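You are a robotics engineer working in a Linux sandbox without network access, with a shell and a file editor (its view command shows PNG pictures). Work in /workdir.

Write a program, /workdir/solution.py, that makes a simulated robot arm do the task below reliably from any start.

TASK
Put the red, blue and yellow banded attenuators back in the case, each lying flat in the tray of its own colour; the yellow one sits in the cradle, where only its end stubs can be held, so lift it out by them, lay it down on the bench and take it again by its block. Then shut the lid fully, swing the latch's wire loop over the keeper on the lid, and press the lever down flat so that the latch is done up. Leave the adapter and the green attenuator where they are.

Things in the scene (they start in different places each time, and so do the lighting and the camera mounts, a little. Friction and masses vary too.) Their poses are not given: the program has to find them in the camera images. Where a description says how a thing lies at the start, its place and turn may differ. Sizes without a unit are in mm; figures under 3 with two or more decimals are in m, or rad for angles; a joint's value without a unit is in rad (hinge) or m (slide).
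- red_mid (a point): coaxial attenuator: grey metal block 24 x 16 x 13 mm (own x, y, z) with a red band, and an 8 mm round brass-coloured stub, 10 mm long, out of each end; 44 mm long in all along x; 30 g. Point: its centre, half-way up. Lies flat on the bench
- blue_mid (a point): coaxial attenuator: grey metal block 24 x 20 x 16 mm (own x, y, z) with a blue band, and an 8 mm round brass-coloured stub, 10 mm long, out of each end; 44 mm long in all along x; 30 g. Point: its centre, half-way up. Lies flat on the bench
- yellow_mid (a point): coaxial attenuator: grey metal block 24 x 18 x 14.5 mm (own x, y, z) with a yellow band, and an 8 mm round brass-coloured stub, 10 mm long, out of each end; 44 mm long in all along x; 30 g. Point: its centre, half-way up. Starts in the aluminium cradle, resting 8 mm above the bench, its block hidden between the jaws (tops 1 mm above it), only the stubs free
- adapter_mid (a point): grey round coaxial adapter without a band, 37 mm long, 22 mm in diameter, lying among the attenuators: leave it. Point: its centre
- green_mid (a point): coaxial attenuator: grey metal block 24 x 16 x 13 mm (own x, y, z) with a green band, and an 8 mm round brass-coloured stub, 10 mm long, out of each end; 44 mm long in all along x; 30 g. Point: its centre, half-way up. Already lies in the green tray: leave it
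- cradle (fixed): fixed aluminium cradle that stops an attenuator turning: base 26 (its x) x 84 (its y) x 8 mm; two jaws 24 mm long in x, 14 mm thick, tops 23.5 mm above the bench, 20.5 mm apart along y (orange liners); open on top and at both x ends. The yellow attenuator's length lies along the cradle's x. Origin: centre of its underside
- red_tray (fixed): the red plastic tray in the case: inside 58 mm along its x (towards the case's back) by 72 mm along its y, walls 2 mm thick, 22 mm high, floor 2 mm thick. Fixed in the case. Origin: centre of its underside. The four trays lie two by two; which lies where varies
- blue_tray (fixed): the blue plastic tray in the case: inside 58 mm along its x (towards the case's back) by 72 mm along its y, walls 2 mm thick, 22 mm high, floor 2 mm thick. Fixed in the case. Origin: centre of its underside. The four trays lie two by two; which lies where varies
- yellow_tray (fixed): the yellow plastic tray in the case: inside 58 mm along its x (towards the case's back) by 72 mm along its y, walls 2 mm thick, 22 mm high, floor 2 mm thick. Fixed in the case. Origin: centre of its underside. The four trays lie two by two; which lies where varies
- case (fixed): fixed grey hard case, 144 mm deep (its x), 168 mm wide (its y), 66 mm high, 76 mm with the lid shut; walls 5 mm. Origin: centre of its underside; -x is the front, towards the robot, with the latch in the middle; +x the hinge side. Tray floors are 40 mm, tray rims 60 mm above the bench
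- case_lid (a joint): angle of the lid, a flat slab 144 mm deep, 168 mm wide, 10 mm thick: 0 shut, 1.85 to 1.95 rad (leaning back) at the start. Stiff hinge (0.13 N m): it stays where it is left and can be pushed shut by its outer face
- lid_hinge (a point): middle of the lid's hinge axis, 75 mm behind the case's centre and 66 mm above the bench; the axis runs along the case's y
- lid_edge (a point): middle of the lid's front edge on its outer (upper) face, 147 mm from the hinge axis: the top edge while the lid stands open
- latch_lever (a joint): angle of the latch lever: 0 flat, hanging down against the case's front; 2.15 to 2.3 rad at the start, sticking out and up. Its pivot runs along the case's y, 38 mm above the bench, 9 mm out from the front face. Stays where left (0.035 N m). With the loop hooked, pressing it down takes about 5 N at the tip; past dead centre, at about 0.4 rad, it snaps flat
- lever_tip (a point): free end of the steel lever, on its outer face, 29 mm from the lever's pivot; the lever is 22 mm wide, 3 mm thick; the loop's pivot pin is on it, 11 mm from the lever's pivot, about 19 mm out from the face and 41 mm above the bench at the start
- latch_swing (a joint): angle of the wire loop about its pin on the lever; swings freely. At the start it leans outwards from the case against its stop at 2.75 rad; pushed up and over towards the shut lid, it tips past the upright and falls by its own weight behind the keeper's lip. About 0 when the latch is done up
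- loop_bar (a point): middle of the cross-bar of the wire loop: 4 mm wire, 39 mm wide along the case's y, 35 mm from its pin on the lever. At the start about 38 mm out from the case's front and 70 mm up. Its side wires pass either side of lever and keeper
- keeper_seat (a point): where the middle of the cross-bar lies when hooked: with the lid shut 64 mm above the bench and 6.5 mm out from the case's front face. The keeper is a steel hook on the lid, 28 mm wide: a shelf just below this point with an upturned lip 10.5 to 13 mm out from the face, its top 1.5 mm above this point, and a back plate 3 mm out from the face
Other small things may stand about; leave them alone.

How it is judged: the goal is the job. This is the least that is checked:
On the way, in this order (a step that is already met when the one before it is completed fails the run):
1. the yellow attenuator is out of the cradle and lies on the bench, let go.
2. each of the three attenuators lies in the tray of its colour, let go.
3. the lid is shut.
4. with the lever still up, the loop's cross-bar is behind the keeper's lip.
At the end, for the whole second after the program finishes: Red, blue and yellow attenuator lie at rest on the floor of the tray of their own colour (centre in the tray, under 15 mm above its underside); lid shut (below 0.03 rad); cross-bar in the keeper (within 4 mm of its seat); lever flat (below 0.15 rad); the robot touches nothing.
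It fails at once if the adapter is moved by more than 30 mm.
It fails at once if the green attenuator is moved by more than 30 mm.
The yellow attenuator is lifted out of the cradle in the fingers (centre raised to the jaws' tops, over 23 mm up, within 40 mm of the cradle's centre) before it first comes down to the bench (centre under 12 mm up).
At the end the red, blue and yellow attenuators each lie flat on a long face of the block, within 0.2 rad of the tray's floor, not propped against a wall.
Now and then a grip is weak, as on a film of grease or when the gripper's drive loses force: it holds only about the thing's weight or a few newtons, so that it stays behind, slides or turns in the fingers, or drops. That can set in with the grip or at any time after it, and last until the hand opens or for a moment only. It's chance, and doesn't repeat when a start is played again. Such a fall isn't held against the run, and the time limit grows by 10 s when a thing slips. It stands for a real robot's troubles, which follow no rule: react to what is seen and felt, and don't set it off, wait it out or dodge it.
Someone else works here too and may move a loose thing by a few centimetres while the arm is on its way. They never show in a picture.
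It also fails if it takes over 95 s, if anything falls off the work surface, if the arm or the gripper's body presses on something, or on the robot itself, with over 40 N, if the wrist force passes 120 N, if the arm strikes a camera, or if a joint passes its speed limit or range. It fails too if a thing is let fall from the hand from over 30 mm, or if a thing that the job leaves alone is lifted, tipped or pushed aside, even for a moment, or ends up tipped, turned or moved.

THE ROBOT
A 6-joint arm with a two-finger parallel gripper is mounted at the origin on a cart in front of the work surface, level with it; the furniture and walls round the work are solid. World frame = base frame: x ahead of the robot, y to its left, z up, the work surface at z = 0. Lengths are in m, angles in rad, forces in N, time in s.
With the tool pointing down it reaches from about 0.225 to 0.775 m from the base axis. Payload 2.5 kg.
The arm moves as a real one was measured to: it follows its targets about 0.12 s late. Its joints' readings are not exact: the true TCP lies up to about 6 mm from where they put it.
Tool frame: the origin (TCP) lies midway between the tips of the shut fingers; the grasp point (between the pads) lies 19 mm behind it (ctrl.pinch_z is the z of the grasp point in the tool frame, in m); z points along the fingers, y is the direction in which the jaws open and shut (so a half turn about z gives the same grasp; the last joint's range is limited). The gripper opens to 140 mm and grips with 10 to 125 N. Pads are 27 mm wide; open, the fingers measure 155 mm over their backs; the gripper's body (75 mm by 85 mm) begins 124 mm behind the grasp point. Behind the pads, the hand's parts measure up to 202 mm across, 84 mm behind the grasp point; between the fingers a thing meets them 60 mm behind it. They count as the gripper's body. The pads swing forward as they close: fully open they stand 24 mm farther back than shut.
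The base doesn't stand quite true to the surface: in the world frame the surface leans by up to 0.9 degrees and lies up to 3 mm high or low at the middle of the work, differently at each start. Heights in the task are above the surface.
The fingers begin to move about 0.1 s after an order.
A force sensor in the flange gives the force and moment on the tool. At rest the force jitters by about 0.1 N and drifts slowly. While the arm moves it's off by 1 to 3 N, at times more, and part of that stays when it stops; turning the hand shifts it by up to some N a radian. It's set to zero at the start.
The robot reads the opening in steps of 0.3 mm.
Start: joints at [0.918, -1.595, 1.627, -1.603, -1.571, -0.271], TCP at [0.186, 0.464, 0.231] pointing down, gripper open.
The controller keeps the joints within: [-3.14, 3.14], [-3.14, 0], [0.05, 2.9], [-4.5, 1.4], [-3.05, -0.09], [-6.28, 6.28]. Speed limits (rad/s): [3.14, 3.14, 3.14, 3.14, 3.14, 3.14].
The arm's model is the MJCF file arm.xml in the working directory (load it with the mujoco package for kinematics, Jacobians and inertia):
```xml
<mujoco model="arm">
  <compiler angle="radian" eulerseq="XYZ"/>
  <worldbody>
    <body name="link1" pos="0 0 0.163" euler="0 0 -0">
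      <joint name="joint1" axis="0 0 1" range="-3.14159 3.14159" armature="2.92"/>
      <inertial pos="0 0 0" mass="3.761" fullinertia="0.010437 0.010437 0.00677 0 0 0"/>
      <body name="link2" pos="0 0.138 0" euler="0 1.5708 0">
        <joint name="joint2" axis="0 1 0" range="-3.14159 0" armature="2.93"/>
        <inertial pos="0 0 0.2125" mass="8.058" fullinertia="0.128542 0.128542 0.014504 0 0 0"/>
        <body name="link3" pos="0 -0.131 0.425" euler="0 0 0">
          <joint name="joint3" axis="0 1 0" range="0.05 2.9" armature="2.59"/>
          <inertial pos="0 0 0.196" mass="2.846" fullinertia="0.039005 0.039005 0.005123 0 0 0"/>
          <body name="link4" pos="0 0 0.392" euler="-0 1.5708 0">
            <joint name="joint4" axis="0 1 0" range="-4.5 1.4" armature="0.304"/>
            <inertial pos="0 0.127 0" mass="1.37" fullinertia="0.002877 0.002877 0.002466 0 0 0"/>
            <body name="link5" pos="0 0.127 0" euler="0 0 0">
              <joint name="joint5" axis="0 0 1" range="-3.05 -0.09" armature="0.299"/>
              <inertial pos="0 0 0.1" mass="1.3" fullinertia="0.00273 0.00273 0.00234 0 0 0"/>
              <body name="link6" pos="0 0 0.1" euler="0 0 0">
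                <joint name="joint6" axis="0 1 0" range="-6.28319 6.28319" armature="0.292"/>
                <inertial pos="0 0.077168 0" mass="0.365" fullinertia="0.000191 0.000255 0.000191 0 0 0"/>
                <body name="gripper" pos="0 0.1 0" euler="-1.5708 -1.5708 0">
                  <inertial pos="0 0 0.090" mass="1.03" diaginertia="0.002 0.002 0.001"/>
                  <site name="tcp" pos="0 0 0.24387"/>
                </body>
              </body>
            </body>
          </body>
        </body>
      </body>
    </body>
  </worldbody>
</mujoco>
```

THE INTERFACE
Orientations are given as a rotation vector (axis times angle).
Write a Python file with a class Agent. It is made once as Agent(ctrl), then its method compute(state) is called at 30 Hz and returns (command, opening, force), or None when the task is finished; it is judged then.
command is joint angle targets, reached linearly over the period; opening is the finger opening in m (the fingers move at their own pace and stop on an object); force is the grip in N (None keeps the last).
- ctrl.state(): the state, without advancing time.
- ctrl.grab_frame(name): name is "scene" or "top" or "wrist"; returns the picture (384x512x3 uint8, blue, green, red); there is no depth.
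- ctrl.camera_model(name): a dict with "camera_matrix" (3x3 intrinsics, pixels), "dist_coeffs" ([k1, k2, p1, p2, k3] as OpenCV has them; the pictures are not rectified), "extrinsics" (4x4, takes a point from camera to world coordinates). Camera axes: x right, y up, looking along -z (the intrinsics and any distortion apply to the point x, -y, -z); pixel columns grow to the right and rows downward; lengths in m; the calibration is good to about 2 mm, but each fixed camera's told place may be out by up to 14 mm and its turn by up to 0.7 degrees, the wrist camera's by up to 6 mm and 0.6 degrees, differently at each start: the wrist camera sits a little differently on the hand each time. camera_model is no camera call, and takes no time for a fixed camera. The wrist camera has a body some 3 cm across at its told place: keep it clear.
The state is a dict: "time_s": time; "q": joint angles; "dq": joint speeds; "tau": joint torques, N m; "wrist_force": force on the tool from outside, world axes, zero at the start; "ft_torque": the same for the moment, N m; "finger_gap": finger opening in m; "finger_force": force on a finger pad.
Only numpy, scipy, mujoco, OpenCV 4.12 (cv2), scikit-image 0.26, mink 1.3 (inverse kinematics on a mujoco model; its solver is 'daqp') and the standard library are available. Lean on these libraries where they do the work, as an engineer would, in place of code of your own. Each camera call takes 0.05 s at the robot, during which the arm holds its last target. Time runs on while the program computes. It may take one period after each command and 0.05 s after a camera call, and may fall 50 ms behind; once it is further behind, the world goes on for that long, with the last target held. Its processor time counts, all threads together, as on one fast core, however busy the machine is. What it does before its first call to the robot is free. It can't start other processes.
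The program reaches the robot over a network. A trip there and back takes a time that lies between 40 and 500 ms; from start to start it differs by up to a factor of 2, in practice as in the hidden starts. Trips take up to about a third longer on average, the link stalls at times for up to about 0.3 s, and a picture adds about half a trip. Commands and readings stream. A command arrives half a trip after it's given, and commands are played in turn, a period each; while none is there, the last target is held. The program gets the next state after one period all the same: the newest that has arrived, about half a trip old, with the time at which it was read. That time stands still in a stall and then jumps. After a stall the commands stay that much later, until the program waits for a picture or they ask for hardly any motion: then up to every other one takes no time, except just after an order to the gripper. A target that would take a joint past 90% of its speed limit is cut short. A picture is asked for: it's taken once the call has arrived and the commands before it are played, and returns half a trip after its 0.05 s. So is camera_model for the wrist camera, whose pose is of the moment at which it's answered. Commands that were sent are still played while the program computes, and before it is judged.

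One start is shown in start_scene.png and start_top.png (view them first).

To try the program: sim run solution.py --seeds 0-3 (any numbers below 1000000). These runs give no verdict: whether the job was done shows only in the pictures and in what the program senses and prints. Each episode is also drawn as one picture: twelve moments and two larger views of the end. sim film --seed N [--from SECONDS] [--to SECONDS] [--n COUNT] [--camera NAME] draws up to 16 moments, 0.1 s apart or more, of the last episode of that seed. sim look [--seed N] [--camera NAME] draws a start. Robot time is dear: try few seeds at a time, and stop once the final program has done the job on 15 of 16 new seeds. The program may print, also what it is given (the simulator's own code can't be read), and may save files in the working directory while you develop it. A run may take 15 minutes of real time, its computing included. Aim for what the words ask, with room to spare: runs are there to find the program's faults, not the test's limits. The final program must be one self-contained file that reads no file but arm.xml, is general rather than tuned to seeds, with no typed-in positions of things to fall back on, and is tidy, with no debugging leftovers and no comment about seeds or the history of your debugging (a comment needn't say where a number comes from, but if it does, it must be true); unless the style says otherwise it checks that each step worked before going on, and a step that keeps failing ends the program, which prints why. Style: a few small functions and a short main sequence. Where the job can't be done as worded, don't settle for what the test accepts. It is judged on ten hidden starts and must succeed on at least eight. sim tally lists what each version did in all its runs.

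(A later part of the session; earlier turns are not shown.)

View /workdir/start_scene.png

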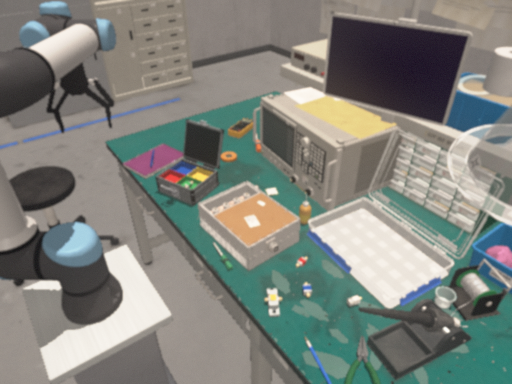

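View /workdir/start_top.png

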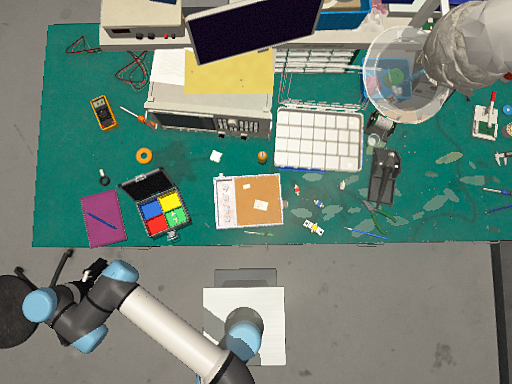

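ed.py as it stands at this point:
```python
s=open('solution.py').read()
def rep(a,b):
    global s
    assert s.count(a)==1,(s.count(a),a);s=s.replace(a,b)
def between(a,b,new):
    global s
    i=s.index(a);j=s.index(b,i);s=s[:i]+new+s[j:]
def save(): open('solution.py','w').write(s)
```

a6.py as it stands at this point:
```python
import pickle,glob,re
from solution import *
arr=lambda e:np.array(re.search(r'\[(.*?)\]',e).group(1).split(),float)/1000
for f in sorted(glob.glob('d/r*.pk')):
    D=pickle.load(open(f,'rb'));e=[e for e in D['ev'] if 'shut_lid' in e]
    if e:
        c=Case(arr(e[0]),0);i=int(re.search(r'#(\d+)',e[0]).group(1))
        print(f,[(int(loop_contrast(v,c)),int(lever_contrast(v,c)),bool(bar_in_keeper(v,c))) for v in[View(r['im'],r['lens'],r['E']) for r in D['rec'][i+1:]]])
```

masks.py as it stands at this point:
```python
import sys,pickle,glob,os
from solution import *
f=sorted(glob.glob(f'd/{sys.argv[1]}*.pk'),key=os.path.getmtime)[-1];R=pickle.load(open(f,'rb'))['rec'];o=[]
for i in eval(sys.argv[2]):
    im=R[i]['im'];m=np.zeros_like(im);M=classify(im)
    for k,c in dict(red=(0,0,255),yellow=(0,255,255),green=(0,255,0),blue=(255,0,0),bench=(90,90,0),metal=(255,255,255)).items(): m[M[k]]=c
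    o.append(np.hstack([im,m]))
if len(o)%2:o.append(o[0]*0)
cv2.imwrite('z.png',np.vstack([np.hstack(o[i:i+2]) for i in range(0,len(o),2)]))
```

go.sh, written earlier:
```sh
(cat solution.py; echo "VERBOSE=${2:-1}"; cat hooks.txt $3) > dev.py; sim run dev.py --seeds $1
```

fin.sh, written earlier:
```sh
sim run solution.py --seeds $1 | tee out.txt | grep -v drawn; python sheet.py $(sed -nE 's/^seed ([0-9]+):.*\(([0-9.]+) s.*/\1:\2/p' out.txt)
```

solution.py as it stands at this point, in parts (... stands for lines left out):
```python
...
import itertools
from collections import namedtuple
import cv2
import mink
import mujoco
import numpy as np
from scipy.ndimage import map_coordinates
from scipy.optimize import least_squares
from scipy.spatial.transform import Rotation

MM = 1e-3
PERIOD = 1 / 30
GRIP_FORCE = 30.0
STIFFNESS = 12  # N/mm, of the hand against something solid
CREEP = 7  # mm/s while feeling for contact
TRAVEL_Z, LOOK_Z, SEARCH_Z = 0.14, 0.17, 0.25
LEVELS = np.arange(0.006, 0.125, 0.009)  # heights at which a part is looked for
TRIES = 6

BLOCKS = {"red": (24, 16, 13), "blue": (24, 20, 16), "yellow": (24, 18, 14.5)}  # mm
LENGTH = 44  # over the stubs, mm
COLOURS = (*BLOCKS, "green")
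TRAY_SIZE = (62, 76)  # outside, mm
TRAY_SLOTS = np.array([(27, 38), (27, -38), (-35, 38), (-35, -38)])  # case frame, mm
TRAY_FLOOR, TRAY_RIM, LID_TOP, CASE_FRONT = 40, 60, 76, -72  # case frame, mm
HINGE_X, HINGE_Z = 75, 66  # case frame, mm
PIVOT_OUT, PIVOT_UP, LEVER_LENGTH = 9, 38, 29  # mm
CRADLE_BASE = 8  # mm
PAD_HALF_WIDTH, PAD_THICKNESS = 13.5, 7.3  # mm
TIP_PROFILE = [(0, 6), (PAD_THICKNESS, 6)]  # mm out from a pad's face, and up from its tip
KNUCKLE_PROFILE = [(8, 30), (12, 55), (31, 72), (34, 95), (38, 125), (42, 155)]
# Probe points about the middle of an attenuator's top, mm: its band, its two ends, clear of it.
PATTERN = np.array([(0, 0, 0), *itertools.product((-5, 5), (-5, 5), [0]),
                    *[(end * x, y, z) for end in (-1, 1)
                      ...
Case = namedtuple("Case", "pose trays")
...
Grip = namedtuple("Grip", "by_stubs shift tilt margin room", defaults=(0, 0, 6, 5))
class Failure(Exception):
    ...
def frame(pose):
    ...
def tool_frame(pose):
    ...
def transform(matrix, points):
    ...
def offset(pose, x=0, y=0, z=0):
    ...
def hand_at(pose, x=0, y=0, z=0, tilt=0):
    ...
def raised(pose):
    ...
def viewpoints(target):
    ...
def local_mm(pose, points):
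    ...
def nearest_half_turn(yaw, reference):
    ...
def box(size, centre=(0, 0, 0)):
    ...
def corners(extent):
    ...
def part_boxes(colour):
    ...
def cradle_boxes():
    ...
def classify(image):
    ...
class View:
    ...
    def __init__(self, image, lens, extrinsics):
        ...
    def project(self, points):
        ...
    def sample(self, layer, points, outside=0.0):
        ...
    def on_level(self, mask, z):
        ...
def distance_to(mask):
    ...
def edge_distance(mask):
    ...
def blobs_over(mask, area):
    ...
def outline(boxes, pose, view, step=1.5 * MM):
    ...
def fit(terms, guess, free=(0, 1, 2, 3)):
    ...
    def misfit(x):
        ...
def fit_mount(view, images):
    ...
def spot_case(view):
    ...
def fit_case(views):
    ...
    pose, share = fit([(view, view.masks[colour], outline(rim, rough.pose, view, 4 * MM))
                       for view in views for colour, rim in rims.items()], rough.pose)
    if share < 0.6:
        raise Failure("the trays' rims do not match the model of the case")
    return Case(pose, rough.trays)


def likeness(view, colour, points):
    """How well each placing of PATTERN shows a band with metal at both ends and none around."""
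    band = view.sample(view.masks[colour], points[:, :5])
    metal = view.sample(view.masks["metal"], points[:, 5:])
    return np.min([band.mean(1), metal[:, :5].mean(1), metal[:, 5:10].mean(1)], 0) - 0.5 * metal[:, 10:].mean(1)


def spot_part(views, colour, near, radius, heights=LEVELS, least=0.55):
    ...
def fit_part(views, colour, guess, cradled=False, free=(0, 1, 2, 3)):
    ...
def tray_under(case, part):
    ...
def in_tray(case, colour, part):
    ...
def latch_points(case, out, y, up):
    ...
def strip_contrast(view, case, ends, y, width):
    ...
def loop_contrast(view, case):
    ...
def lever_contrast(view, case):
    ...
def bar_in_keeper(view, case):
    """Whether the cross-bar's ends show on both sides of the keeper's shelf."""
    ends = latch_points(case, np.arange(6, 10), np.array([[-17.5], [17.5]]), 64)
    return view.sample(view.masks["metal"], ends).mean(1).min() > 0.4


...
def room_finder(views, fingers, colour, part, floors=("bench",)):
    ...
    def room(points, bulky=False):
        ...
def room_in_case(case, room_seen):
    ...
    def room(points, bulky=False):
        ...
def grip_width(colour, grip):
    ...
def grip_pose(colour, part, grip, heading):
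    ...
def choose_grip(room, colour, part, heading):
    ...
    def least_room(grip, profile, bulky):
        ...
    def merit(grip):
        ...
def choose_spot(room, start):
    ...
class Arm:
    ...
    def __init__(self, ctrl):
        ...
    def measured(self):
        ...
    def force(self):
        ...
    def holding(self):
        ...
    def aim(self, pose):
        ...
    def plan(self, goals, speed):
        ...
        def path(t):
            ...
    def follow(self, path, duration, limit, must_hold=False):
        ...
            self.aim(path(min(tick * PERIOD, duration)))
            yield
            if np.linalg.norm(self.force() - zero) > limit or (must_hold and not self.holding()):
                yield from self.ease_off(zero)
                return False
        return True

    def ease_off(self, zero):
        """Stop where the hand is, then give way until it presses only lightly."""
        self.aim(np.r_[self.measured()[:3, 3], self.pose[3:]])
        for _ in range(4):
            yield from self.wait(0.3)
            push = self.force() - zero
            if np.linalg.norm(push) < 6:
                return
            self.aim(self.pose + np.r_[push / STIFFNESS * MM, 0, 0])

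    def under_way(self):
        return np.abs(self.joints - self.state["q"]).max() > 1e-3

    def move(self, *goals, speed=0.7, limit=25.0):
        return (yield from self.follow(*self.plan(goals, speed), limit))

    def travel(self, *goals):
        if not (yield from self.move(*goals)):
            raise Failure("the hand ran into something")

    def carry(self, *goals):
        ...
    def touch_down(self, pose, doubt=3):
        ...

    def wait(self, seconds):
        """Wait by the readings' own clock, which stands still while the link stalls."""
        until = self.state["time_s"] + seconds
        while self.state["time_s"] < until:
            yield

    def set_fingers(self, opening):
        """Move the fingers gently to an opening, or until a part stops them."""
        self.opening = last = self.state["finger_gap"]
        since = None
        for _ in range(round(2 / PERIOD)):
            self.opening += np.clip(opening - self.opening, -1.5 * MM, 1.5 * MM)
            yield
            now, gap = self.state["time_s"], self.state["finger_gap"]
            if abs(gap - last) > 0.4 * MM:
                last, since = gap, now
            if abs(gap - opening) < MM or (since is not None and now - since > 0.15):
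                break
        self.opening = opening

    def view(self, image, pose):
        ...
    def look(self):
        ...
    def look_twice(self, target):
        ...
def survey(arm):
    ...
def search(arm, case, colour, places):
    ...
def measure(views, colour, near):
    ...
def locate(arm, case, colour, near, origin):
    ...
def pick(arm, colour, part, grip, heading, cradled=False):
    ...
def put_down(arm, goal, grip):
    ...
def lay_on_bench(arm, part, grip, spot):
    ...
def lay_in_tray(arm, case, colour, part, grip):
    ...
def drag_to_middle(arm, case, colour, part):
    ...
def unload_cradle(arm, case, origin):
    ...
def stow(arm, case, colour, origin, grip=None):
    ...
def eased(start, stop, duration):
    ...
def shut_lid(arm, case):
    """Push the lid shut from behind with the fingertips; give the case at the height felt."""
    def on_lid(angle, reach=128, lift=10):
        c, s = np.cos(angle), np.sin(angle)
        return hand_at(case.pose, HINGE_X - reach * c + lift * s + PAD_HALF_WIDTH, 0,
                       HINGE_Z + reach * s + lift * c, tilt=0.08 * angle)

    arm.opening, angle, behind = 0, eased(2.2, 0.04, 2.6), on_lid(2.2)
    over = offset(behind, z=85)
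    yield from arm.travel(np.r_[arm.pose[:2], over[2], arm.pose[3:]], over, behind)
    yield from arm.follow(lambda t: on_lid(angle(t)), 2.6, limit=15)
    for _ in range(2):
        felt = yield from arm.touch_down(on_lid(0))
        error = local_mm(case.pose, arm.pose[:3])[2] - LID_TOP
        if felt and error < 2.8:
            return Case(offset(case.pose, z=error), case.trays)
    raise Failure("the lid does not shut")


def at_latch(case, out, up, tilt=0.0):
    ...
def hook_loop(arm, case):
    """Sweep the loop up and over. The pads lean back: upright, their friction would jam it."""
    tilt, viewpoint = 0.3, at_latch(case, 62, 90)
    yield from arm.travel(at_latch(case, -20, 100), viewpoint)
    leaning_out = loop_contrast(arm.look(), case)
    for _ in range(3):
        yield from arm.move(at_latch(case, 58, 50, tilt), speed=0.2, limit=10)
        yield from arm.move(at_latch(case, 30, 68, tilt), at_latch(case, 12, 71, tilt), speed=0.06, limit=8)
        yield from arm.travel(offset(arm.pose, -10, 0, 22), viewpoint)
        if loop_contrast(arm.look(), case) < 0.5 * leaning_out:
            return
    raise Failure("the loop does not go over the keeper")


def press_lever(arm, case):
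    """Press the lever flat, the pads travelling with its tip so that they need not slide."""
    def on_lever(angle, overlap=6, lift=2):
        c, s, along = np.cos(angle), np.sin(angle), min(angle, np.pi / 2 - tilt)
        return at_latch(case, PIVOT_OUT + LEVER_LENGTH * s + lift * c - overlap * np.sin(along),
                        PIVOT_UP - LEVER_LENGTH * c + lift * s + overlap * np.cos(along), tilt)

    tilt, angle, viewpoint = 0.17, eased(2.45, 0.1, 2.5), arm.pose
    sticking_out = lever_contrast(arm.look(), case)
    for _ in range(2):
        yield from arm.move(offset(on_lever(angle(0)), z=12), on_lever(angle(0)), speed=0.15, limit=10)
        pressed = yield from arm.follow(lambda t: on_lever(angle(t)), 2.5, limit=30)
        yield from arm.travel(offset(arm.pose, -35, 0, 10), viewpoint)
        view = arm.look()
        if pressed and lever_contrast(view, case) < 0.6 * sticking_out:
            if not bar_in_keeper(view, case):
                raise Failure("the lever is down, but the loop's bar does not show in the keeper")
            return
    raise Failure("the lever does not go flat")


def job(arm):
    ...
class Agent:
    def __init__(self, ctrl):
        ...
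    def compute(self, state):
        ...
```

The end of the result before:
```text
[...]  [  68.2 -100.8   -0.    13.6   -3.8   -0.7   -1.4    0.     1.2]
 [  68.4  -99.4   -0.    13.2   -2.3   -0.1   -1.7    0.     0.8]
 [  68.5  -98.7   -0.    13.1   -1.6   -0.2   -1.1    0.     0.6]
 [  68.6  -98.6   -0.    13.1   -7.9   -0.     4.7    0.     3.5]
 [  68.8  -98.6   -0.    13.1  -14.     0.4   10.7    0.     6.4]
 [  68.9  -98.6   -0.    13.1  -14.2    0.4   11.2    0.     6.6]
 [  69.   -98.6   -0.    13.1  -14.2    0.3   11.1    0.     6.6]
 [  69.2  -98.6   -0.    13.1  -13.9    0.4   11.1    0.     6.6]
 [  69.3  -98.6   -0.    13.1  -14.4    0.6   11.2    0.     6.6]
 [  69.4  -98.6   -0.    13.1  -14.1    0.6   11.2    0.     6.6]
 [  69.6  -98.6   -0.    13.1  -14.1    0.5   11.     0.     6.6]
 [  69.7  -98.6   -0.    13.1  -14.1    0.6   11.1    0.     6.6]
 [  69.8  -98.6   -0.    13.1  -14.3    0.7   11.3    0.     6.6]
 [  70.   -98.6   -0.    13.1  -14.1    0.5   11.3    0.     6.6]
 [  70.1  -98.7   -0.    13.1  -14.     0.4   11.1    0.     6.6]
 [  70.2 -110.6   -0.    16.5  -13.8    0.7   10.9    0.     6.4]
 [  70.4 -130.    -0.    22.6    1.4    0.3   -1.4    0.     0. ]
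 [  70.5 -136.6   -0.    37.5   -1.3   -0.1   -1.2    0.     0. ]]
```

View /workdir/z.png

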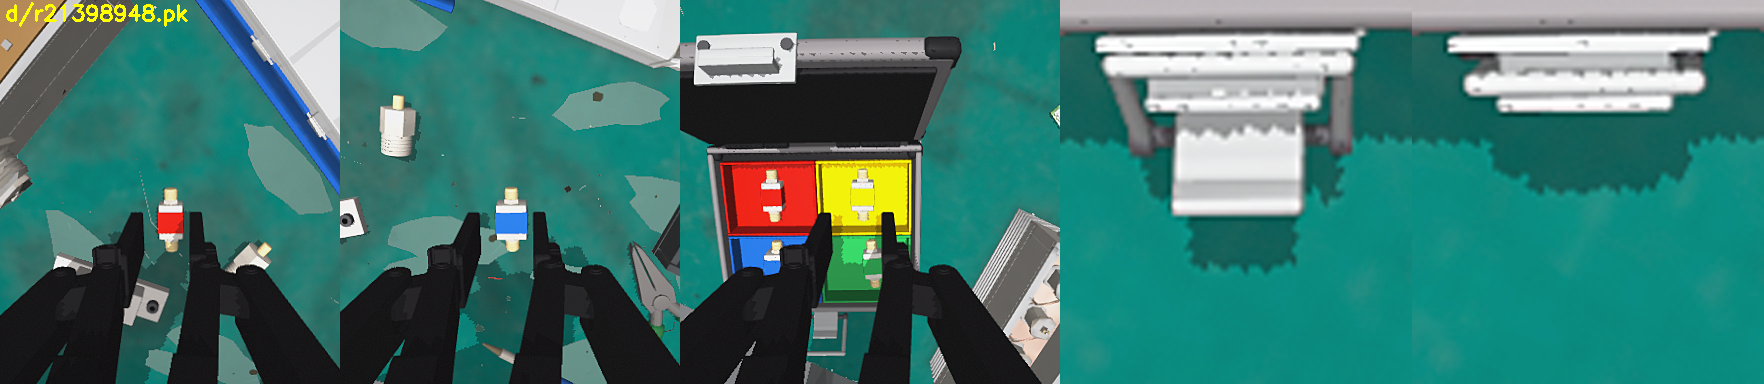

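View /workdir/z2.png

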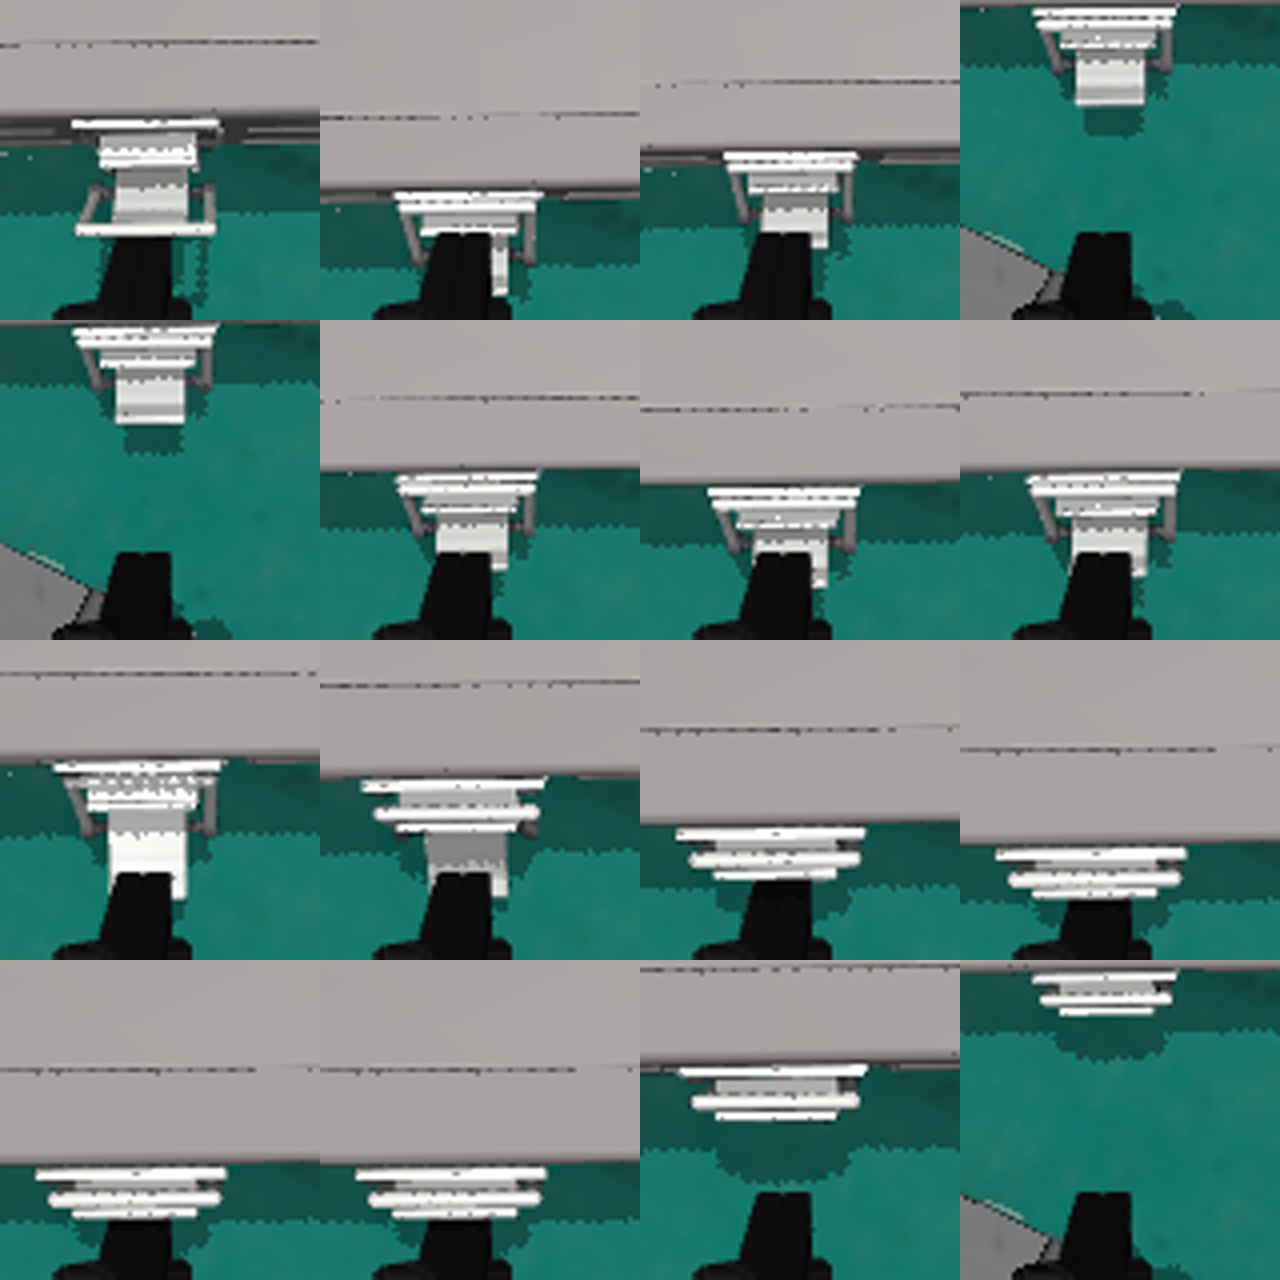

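```bash
cd /workdir; python - <<'E'
from ed import *
rep('def likeness','''def fit_lid(view, case):
    """The case's place once more, from close above its shut lid."""
    edge = outline([box(LID_SIZE, (0, 0, LID_TOP - LID_SIZE[2] / 2))], case.pose, view, 3 * MM)
    edge = edge[(edge[:, 0] < -20 * MM) & (np.abs(edge[:, 1]) > 26 * MM)]
    pose, share = fit([(view, ~view.masks["bench"], edge)], case.pose, free=(0, 1))
    return Case(pose, case.trays) if share > 0.5 and np.linalg.norm(pose - case.pose) < 5 * MM else case


def likeness''')
rep('HINGE_X, HINGE_Z =','LID_SIZE = (144, 168, 10)  # mm\nHINGE_X, HINGE_Z =')
between('    def ease_off','    def under_way','''    def ease_off(self, zero):
        """Stop where the hand is, then give way until it presses only lightly."""
        self.aim(np.r_[self.measured()[:3, 3], self.pose[3:]])
        for _ in range(4):
            yield
            self.ctrl.camera_model("wrist")  # is answered only when the commands sent are played
            rested = self.ctrl.state()["time_s"] + 0.2
            while self.state["time_s"] < rested:
                yield
            push = self.force() - zero
            if np.linalg.norm(push) < 8:
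                return
            self.aim(self.pose + np.r_[push / STIFFNESS * MM, 0, 0])

''')
between('    def wait','    def set_fingers','')
rep('STIFFNESS = 12','STIFFNESS = 15')
rep("# N/mm, of the hand","# N/mm, roughly, of the hand")
rep('''            return Case(offset(case.pose, z=error), case.trays)
''','''            case = Case(offset(case.pose, z=error), case.trays)
            yield from arm.travel(at_latch(case, -20, 100), at_latch(case, 62, 90))
            return fit_lid(arm.look(), case)
''')
rep('give the case at the height felt.','give the case as felt and seen then.')
rep('''0.3, at_latch(case, 62, 90)
    yield from arm.travel(at_latch(case, -20, 100), viewpoint)
''','''0.3, arm.pose
''')
rep('eased(2.45, 0.1, 2.5)','eased(2.45, 0.12, 2.5)')
rep('np.arange(6, 10)','np.arange(6.5, 11)')
rep('.min() > 0.4','.min() > 0.3')
save()
E
cat > a6.py <<'E'
import pickle,glob,re
from solution import *
np.set_printoptions(precision=1,suppress=True,linewidth=170)
arr=lambda e:np.array(re.search(r'\[(.*?)\]',e).group(1).split(),float)/1000
for f in sorted(glob.glob('d/r*.pk')):
    D=pickle.load(open(f,'rb'));e=[e for e in D['ev'] if 'shut_lid' in e]
    if e:
        c0=Case(arr(e[0]),0);i=int(re.search(r'#(\d+)',e[0]).group(1));V=[View(r['im'],r['lens'],r['E']) for r in D['rec'][i+1:] if r['pose'][4]<.01];c=fit_lid(V[0],c0)
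        u=np.arange(9,18,.25);lip=[u[V[-1].sample(V[-1].masks['metal'],latch_points(k,u,0,65.5))>.5].max() for k in(c0,c)]
        print(local_mm(c0.pose,c.pose[:3]),np.array(lip),[(int(loop_contrast(v,c)),int(lever_contrast(v,c)),bool(bar_in_keeper(v,c))) for v in V])
E
python a6.py; grep -n "wait(" solution.py
```

```text
[-0.7 -1.7  0. ] [13.  12.5] [(211, 100, False), (255, 179, False), (0, 0, False)]
[-0.8  2.4  0. ] [13.5 12.8] [(98, 157, False), (0, 142, True), (0, 0, True)]
[-0.5 -2.2  0. ] [13.2 12.8] [(106, 98, False), (0, 96, True), (0, 95, True), (0, 0, True)]
[-0.7  1.3  0. ] [13.5 12.8] [(171, 148, False), (0, 146, True), (0, 146, True), (0, 0, True)]
[-0.9  1.3  0. ] [13.2 12.2] [(157, 120, False), (0, 114, True), (0, 114, True), (0, 0, True)]
[-1.4  1.8  0. ] [13.5 12.5] [(139, 150, False), (0, 153, True), (0, 135, True), (0, 0, True)]
[-0.5  2.   0. ] [13.  12.5] [(112, 113, False), (0, 104, True), (0, 104, True), (0, 0, True), (0, 0, True)]
[-0.6  1.3  0. ] [13.  12.2] [(183, 88, False), (0, 96, True), (0, 93, True), (0, 0, True)]
[-1.2  1.1  0. ] [13.8 12.5] [(213, 162, False), (0, 142, True), (0, 142, True), (0, 0, False)]
```

```bash
cd /workdir; cat >> a6.py <<'E'
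        v=V[-1];y=np.arange(-100,100,.25)
        ext=lambda u,z,lim:(lambda a:np.array([a.min(),a.max()]))(y[(v.sample(v.masks['metal'],latch_points(c0,u,y,z))>.5)&(abs(y)<lim)])
        print('   lid',ext(-25,76,95),'bar',ext(8.5,64,30),'lip',ext(12,65.5,30), v.sample(v.masks['metal'],latch_points(c0,np.arange(6.5,11),np.array([[-17.5],[17.5]]),64)).ravel())
print(v.image[115:125,228])
E
python a6.py | grep -v True; python masks.py r 5,6,15,19,-1
```

View /workdir/z.png

```text
[-0.7 -1.7  0. ] [13.  12.5] [(211, 100, False), (255, 179, False), (0, 0, False)]
   lid [-82.8  81.2] bar [-17.8  12.5] lip [-14.8  13. ] [1.  1.  0.9 0.  0.  0.  0.  0.  0.  0. ]
   lid [-81.   83.8] bar [-17.8  20.2] lip [-12.5  15.2] [0.2 0.6 0.8 0.6 0.7 1.  1.  1.  1.  1. ]
   lid [-82.2  81.8] bar [-19.5  18.5] lip [-14.5  13. ] [1.  1.  1.  1.  1.  0.  0.9 1.  1.  0.9]
   lid [-82.5  82. ] bar [-18.8  19.2] lip [-14.   13.5] [1. 1. 1. 1. 1. 0. 1. 1. 1. 1.]
   lid [-82.2  82. ] bar [-19.   19.5] lip [-14.   13.8] [1.  1.  1.  1.  1.  0.6 1.  1.  1.  1. ]
   lid [-81.8  83. ] bar [-18.8  19.8] lip [-13.5  14.5] [0.6 1.  1.  1.  1.  0.3 1.  1.  1.  1. ]
   lid [-81.   82.8] bar [-18.5  19.5] lip [-13.5  14.5] [1.  1.  1.  1.  0.2 0.6 1.  1.  1.  0.8]
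   lid [-82.2  93.2] bar [-19.2  19.5] lip [-14.2  13.8] [1.  1.  1.  1.  1.  0.6 1.  1.  1.  0.7]
   lid [-82.   80.8] bar [-19.5  18.2] lip [-14.5  13.2] [1. 1. 1. 1. 1. 0. 0. 1. 1. 1.]
[[198 196 195]
 [185 185 183]
 [165 164 163]
 [218 217 216]
 [239 239 238]
 [249 249 249]
 [243 243 243]
 [220 219 218]
 [150 151 149]
 [202 199 198]]
```

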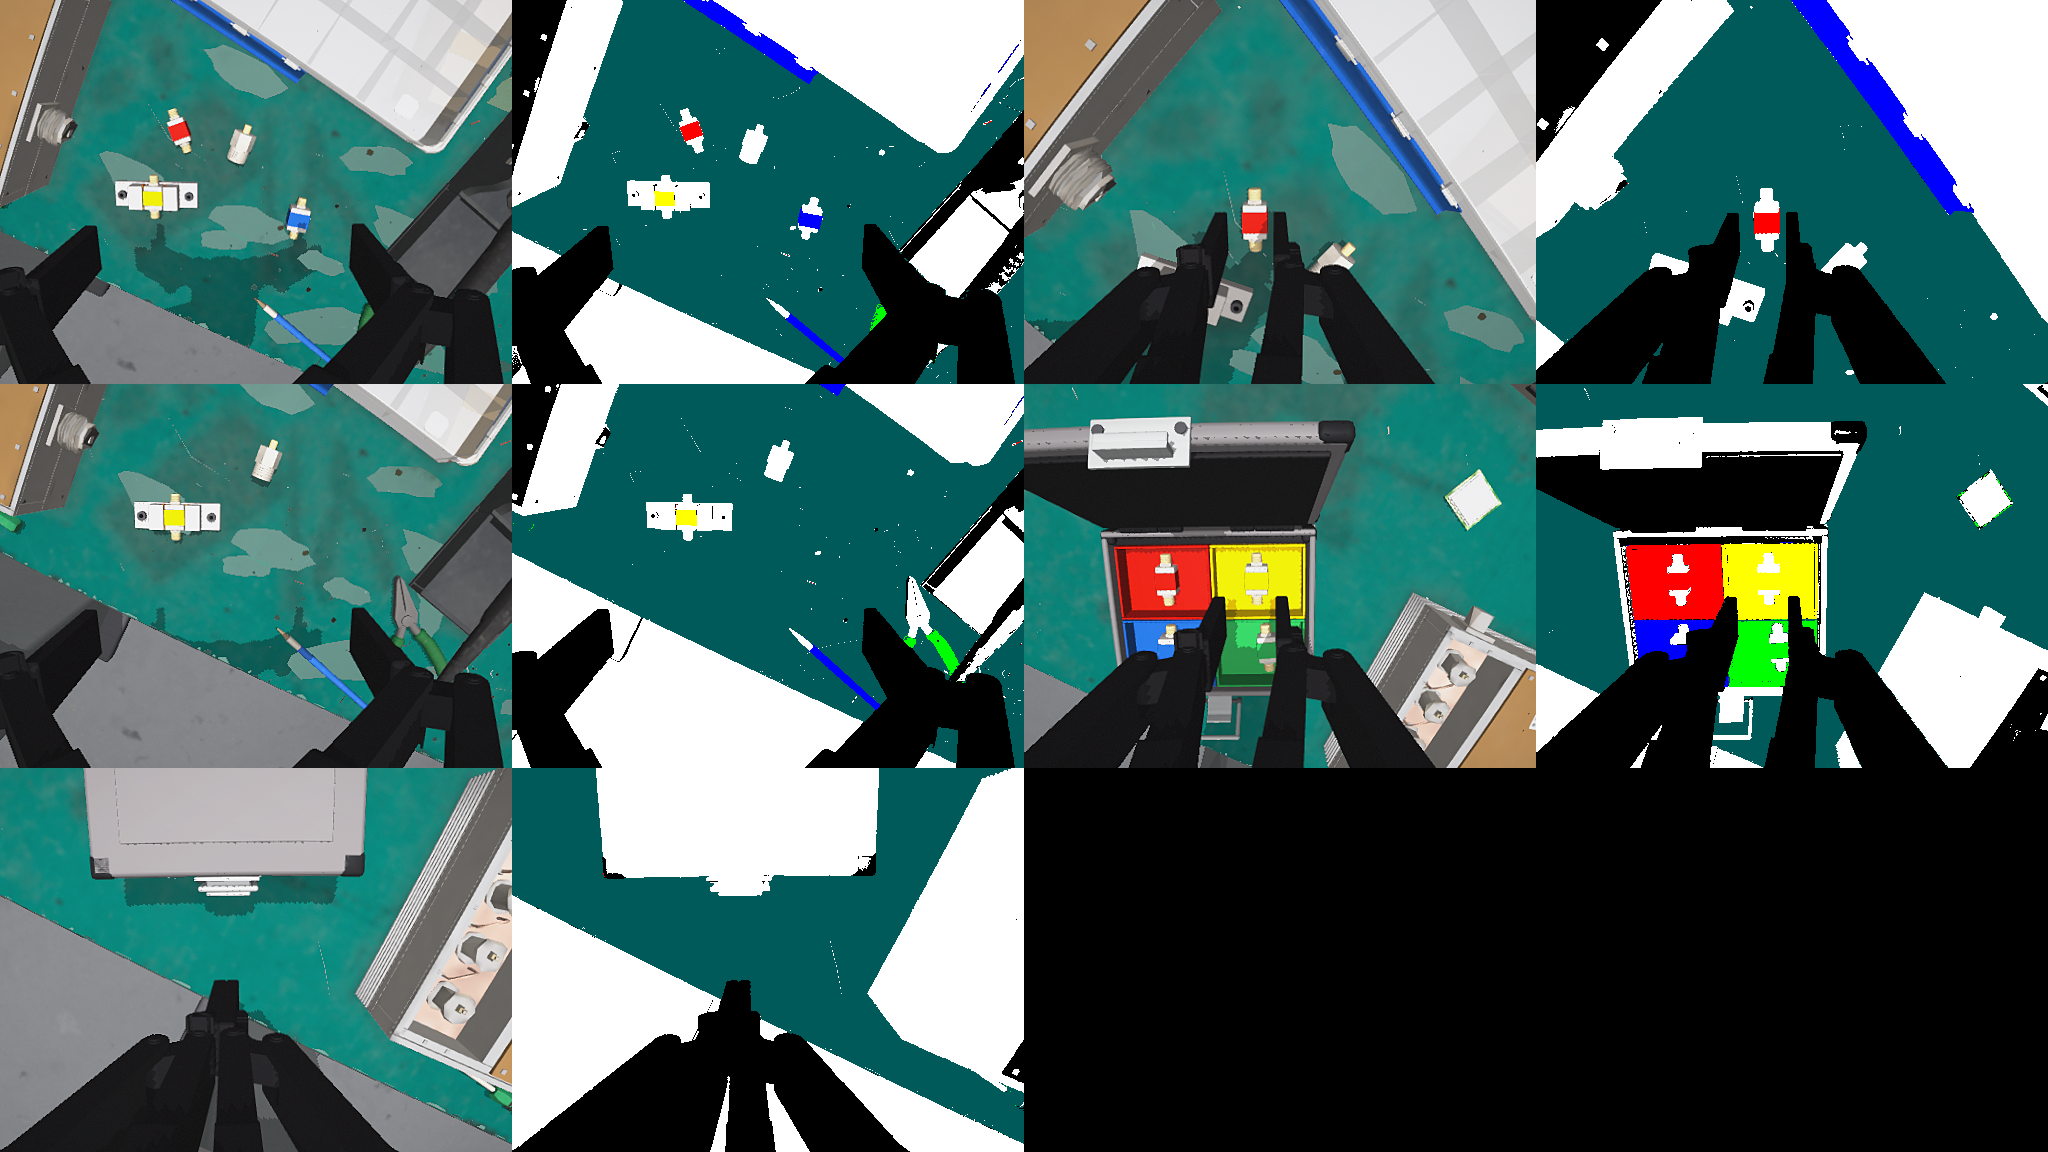

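```bash
cd /workdir; python - <<'E'
from ed import *
between('def fit_lid','def likeness','')
rep('LID_SIZE = (144, 168, 10)  # mm\n','')
between('            case = Case(offset(case.pose, z=error)','    raise Failure("the lid','            return Case(offset(case.pose, z=error), case.trays)\n')
rep('give the case as felt and seen then.','give the case at the height felt.')
rep('''0.3, arm.pose
''','''0.3, at_latch(case, 62, 90)
    yield from arm.travel(at_latch(case, -20, 100), viewpoint)
''')
rep('[[-17.5], [17.5]]','[[-16.3], [16.3]]')
rep('''        pressed = yield from arm.follow(lambda t: on_lever(angle(t)), 2.5, limit=30)
''','''        yield from arm.follow(lambda t: on_lever(angle(t)), 2.5, limit=30)
        pressed = np.linalg.norm(arm.pose - on_lever(angle(2.5))) < 4 * MM
''')
rep('yield from arm.travel(offset(arm.pose, -35, 0, 10), viewpoint)','yield from arm.move(offset(arm.pose, -35, 0, 10), viewpoint, limit=45)')
save()
E
sed -i 's/c=fit_lid(V\[0\],c0)/c=c0/' a6.py; python a6.py | grep '(' ; sed -i 's/T-17.4/T-18.0/' sheet.py; sh go.sh 107 0; python - <<'E'
import pickle,glob,os
D=pickle.load(open(sorted(glob.glob('d/r*.pk'),key=os.path.getmtime)[-1],'rb'));print([e for e in D['ev'] if 'touch' in e])
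E
```

```text
[-0. -0.  0.] [13. 13.] [(221, 164, False), (243, 123, False), (0, 1, False)]
[ 0. -0.  0.] [13.5 13.5] [(97, 32, False), (0, 44, True), (0, 0, True)]
[ 0. -0.  0.] [13.2 13.2] [(107, 97, False), (0, 97, True), (0, 97, True), (0, 0, True)]
[ 0. -0.  0.] [13.5 13.5] [(172, 117, False), (0, 103, True), (0, 103, True), (0, 0, True)]
[ 0. -0.  0.] [13.2 13.2] [(159, 106, False), (0, 111, True), (0, 104, True), (0, 0, True)]
[0. 0. 0.] [13.5 13.5] [(139, 160, False), (0, 151, True), (0, 145, True), (0, 0, True)]
[ 0. -0.  0.] [13. 13.] [(114, 66, False), (0, 62, True), (0, 61, True), (0, 2, True), (0, 2, True)]
[-0. -0.  0.] [13. 13.] [(183, 137, False), (0, 144, True), (0, 140, True), (0, 0, True)]
[-0. -0.  0.] [13.8 13.8] [(216, 151, False), (0, 156, True), (0, 143, True), (0, 0, True)]
seed 107: ran (72.8 s, 0.69 s of it while the program computed)
  peaks (forces smoothed over 0.04 s; joint_speed as a share of its limit): {'wrist_N': 22.41, 'joint_speed': 0.73}
  printed:
      6.1 #5 choose_grip (False, 0, 0, 6, np.float64(5.0)) 
     16.3 #8 stow None 
     19.8 #10 choose_grip (False, 0, 0, 6, np.float64(5.0)) 
     30.4 #13 stow None 
     53.4 #19 stow None 
     59.8 #19 shut_lid [486.3 274.1   1.6 491.3] 
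     64.7 #21 hook_loop None 
     71.3 #23 press_lever None 
    done: attenuators in their trays, lid shut, latch done up
    d/r21861913.pk
seed 107 drawn, picture: /workdir/pics/film_24_107.png
1 run
[' 14.9 #7 touch_down True dz=-0.5', ' 29.0 #12 touch_down True dz=0.2', ' 41.5 #16 touch_down True dz=0.1', ' 52.0 #18 touch_down True dz=-1.0', ' 59.8 #19 touch_down True dz=-0.5']
```

```bash
cd /workdir; md5sum solution.py; sh fin.sh 200-204
```

View /workdir/z.png

```text
31cc955722366b51902bb8d58a5f80b1  solution.py
seed 200: ran (70.62 s, 0.73 s of it while the program computed)
  peaks (forces smoothed over 0.04 s; joint_speed as a share of its limit): {'wrist_N': 16.02, 'joint_speed': 0.73}
  printed:
    done: attenuators in their trays, lid shut, latch done up
seed 201: ran (78.36 s, 0.77 s of it while the program computed)
  peaks (forces smoothed over 0.04 s; joint_speed as a share of its limit): {'wrist_N': 12.96, 'joint_speed': 0.72}
  printed:
    the yellow attenuator is not laid down yet: looking for it again
    done: attenuators in their trays, lid shut, latch done up
seed 202: ran (69.13 s, 0.88 s of it while the program computed)
  peaks (forces smoothed over 0.04 s; joint_speed as a share of its limit): {'wrist_N': 15.47, 'joint_speed': 0.73}
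  printed:
    done: attenuators in their trays, lid shut, latch done up
seed 203: ran (76.19 s, 0.89 s of it while the program computed)
  peaks (forces smoothed over 0.04 s; joint_speed as a share of its limit): {'wrist_N': 17.34, 'joint_speed': 0.74}; upsets: ['red was moved 23 mm at 5.9 s']
  printed:
    the red attenuator is not in its tray yet: looking for it again
    done: attenuators in their trays, lid shut, latch done up
seed 204: ran (68.82 s, 0.95 s of it while the program computed)
  peaks (forces smoothed over 0.04 s; joint_speed as a share of its limit): {'wrist_N': 14.7, 'joint_speed': 0.73}
  printed:
    done: attenuators in their trays, lid shut, latch done up
5 run
```

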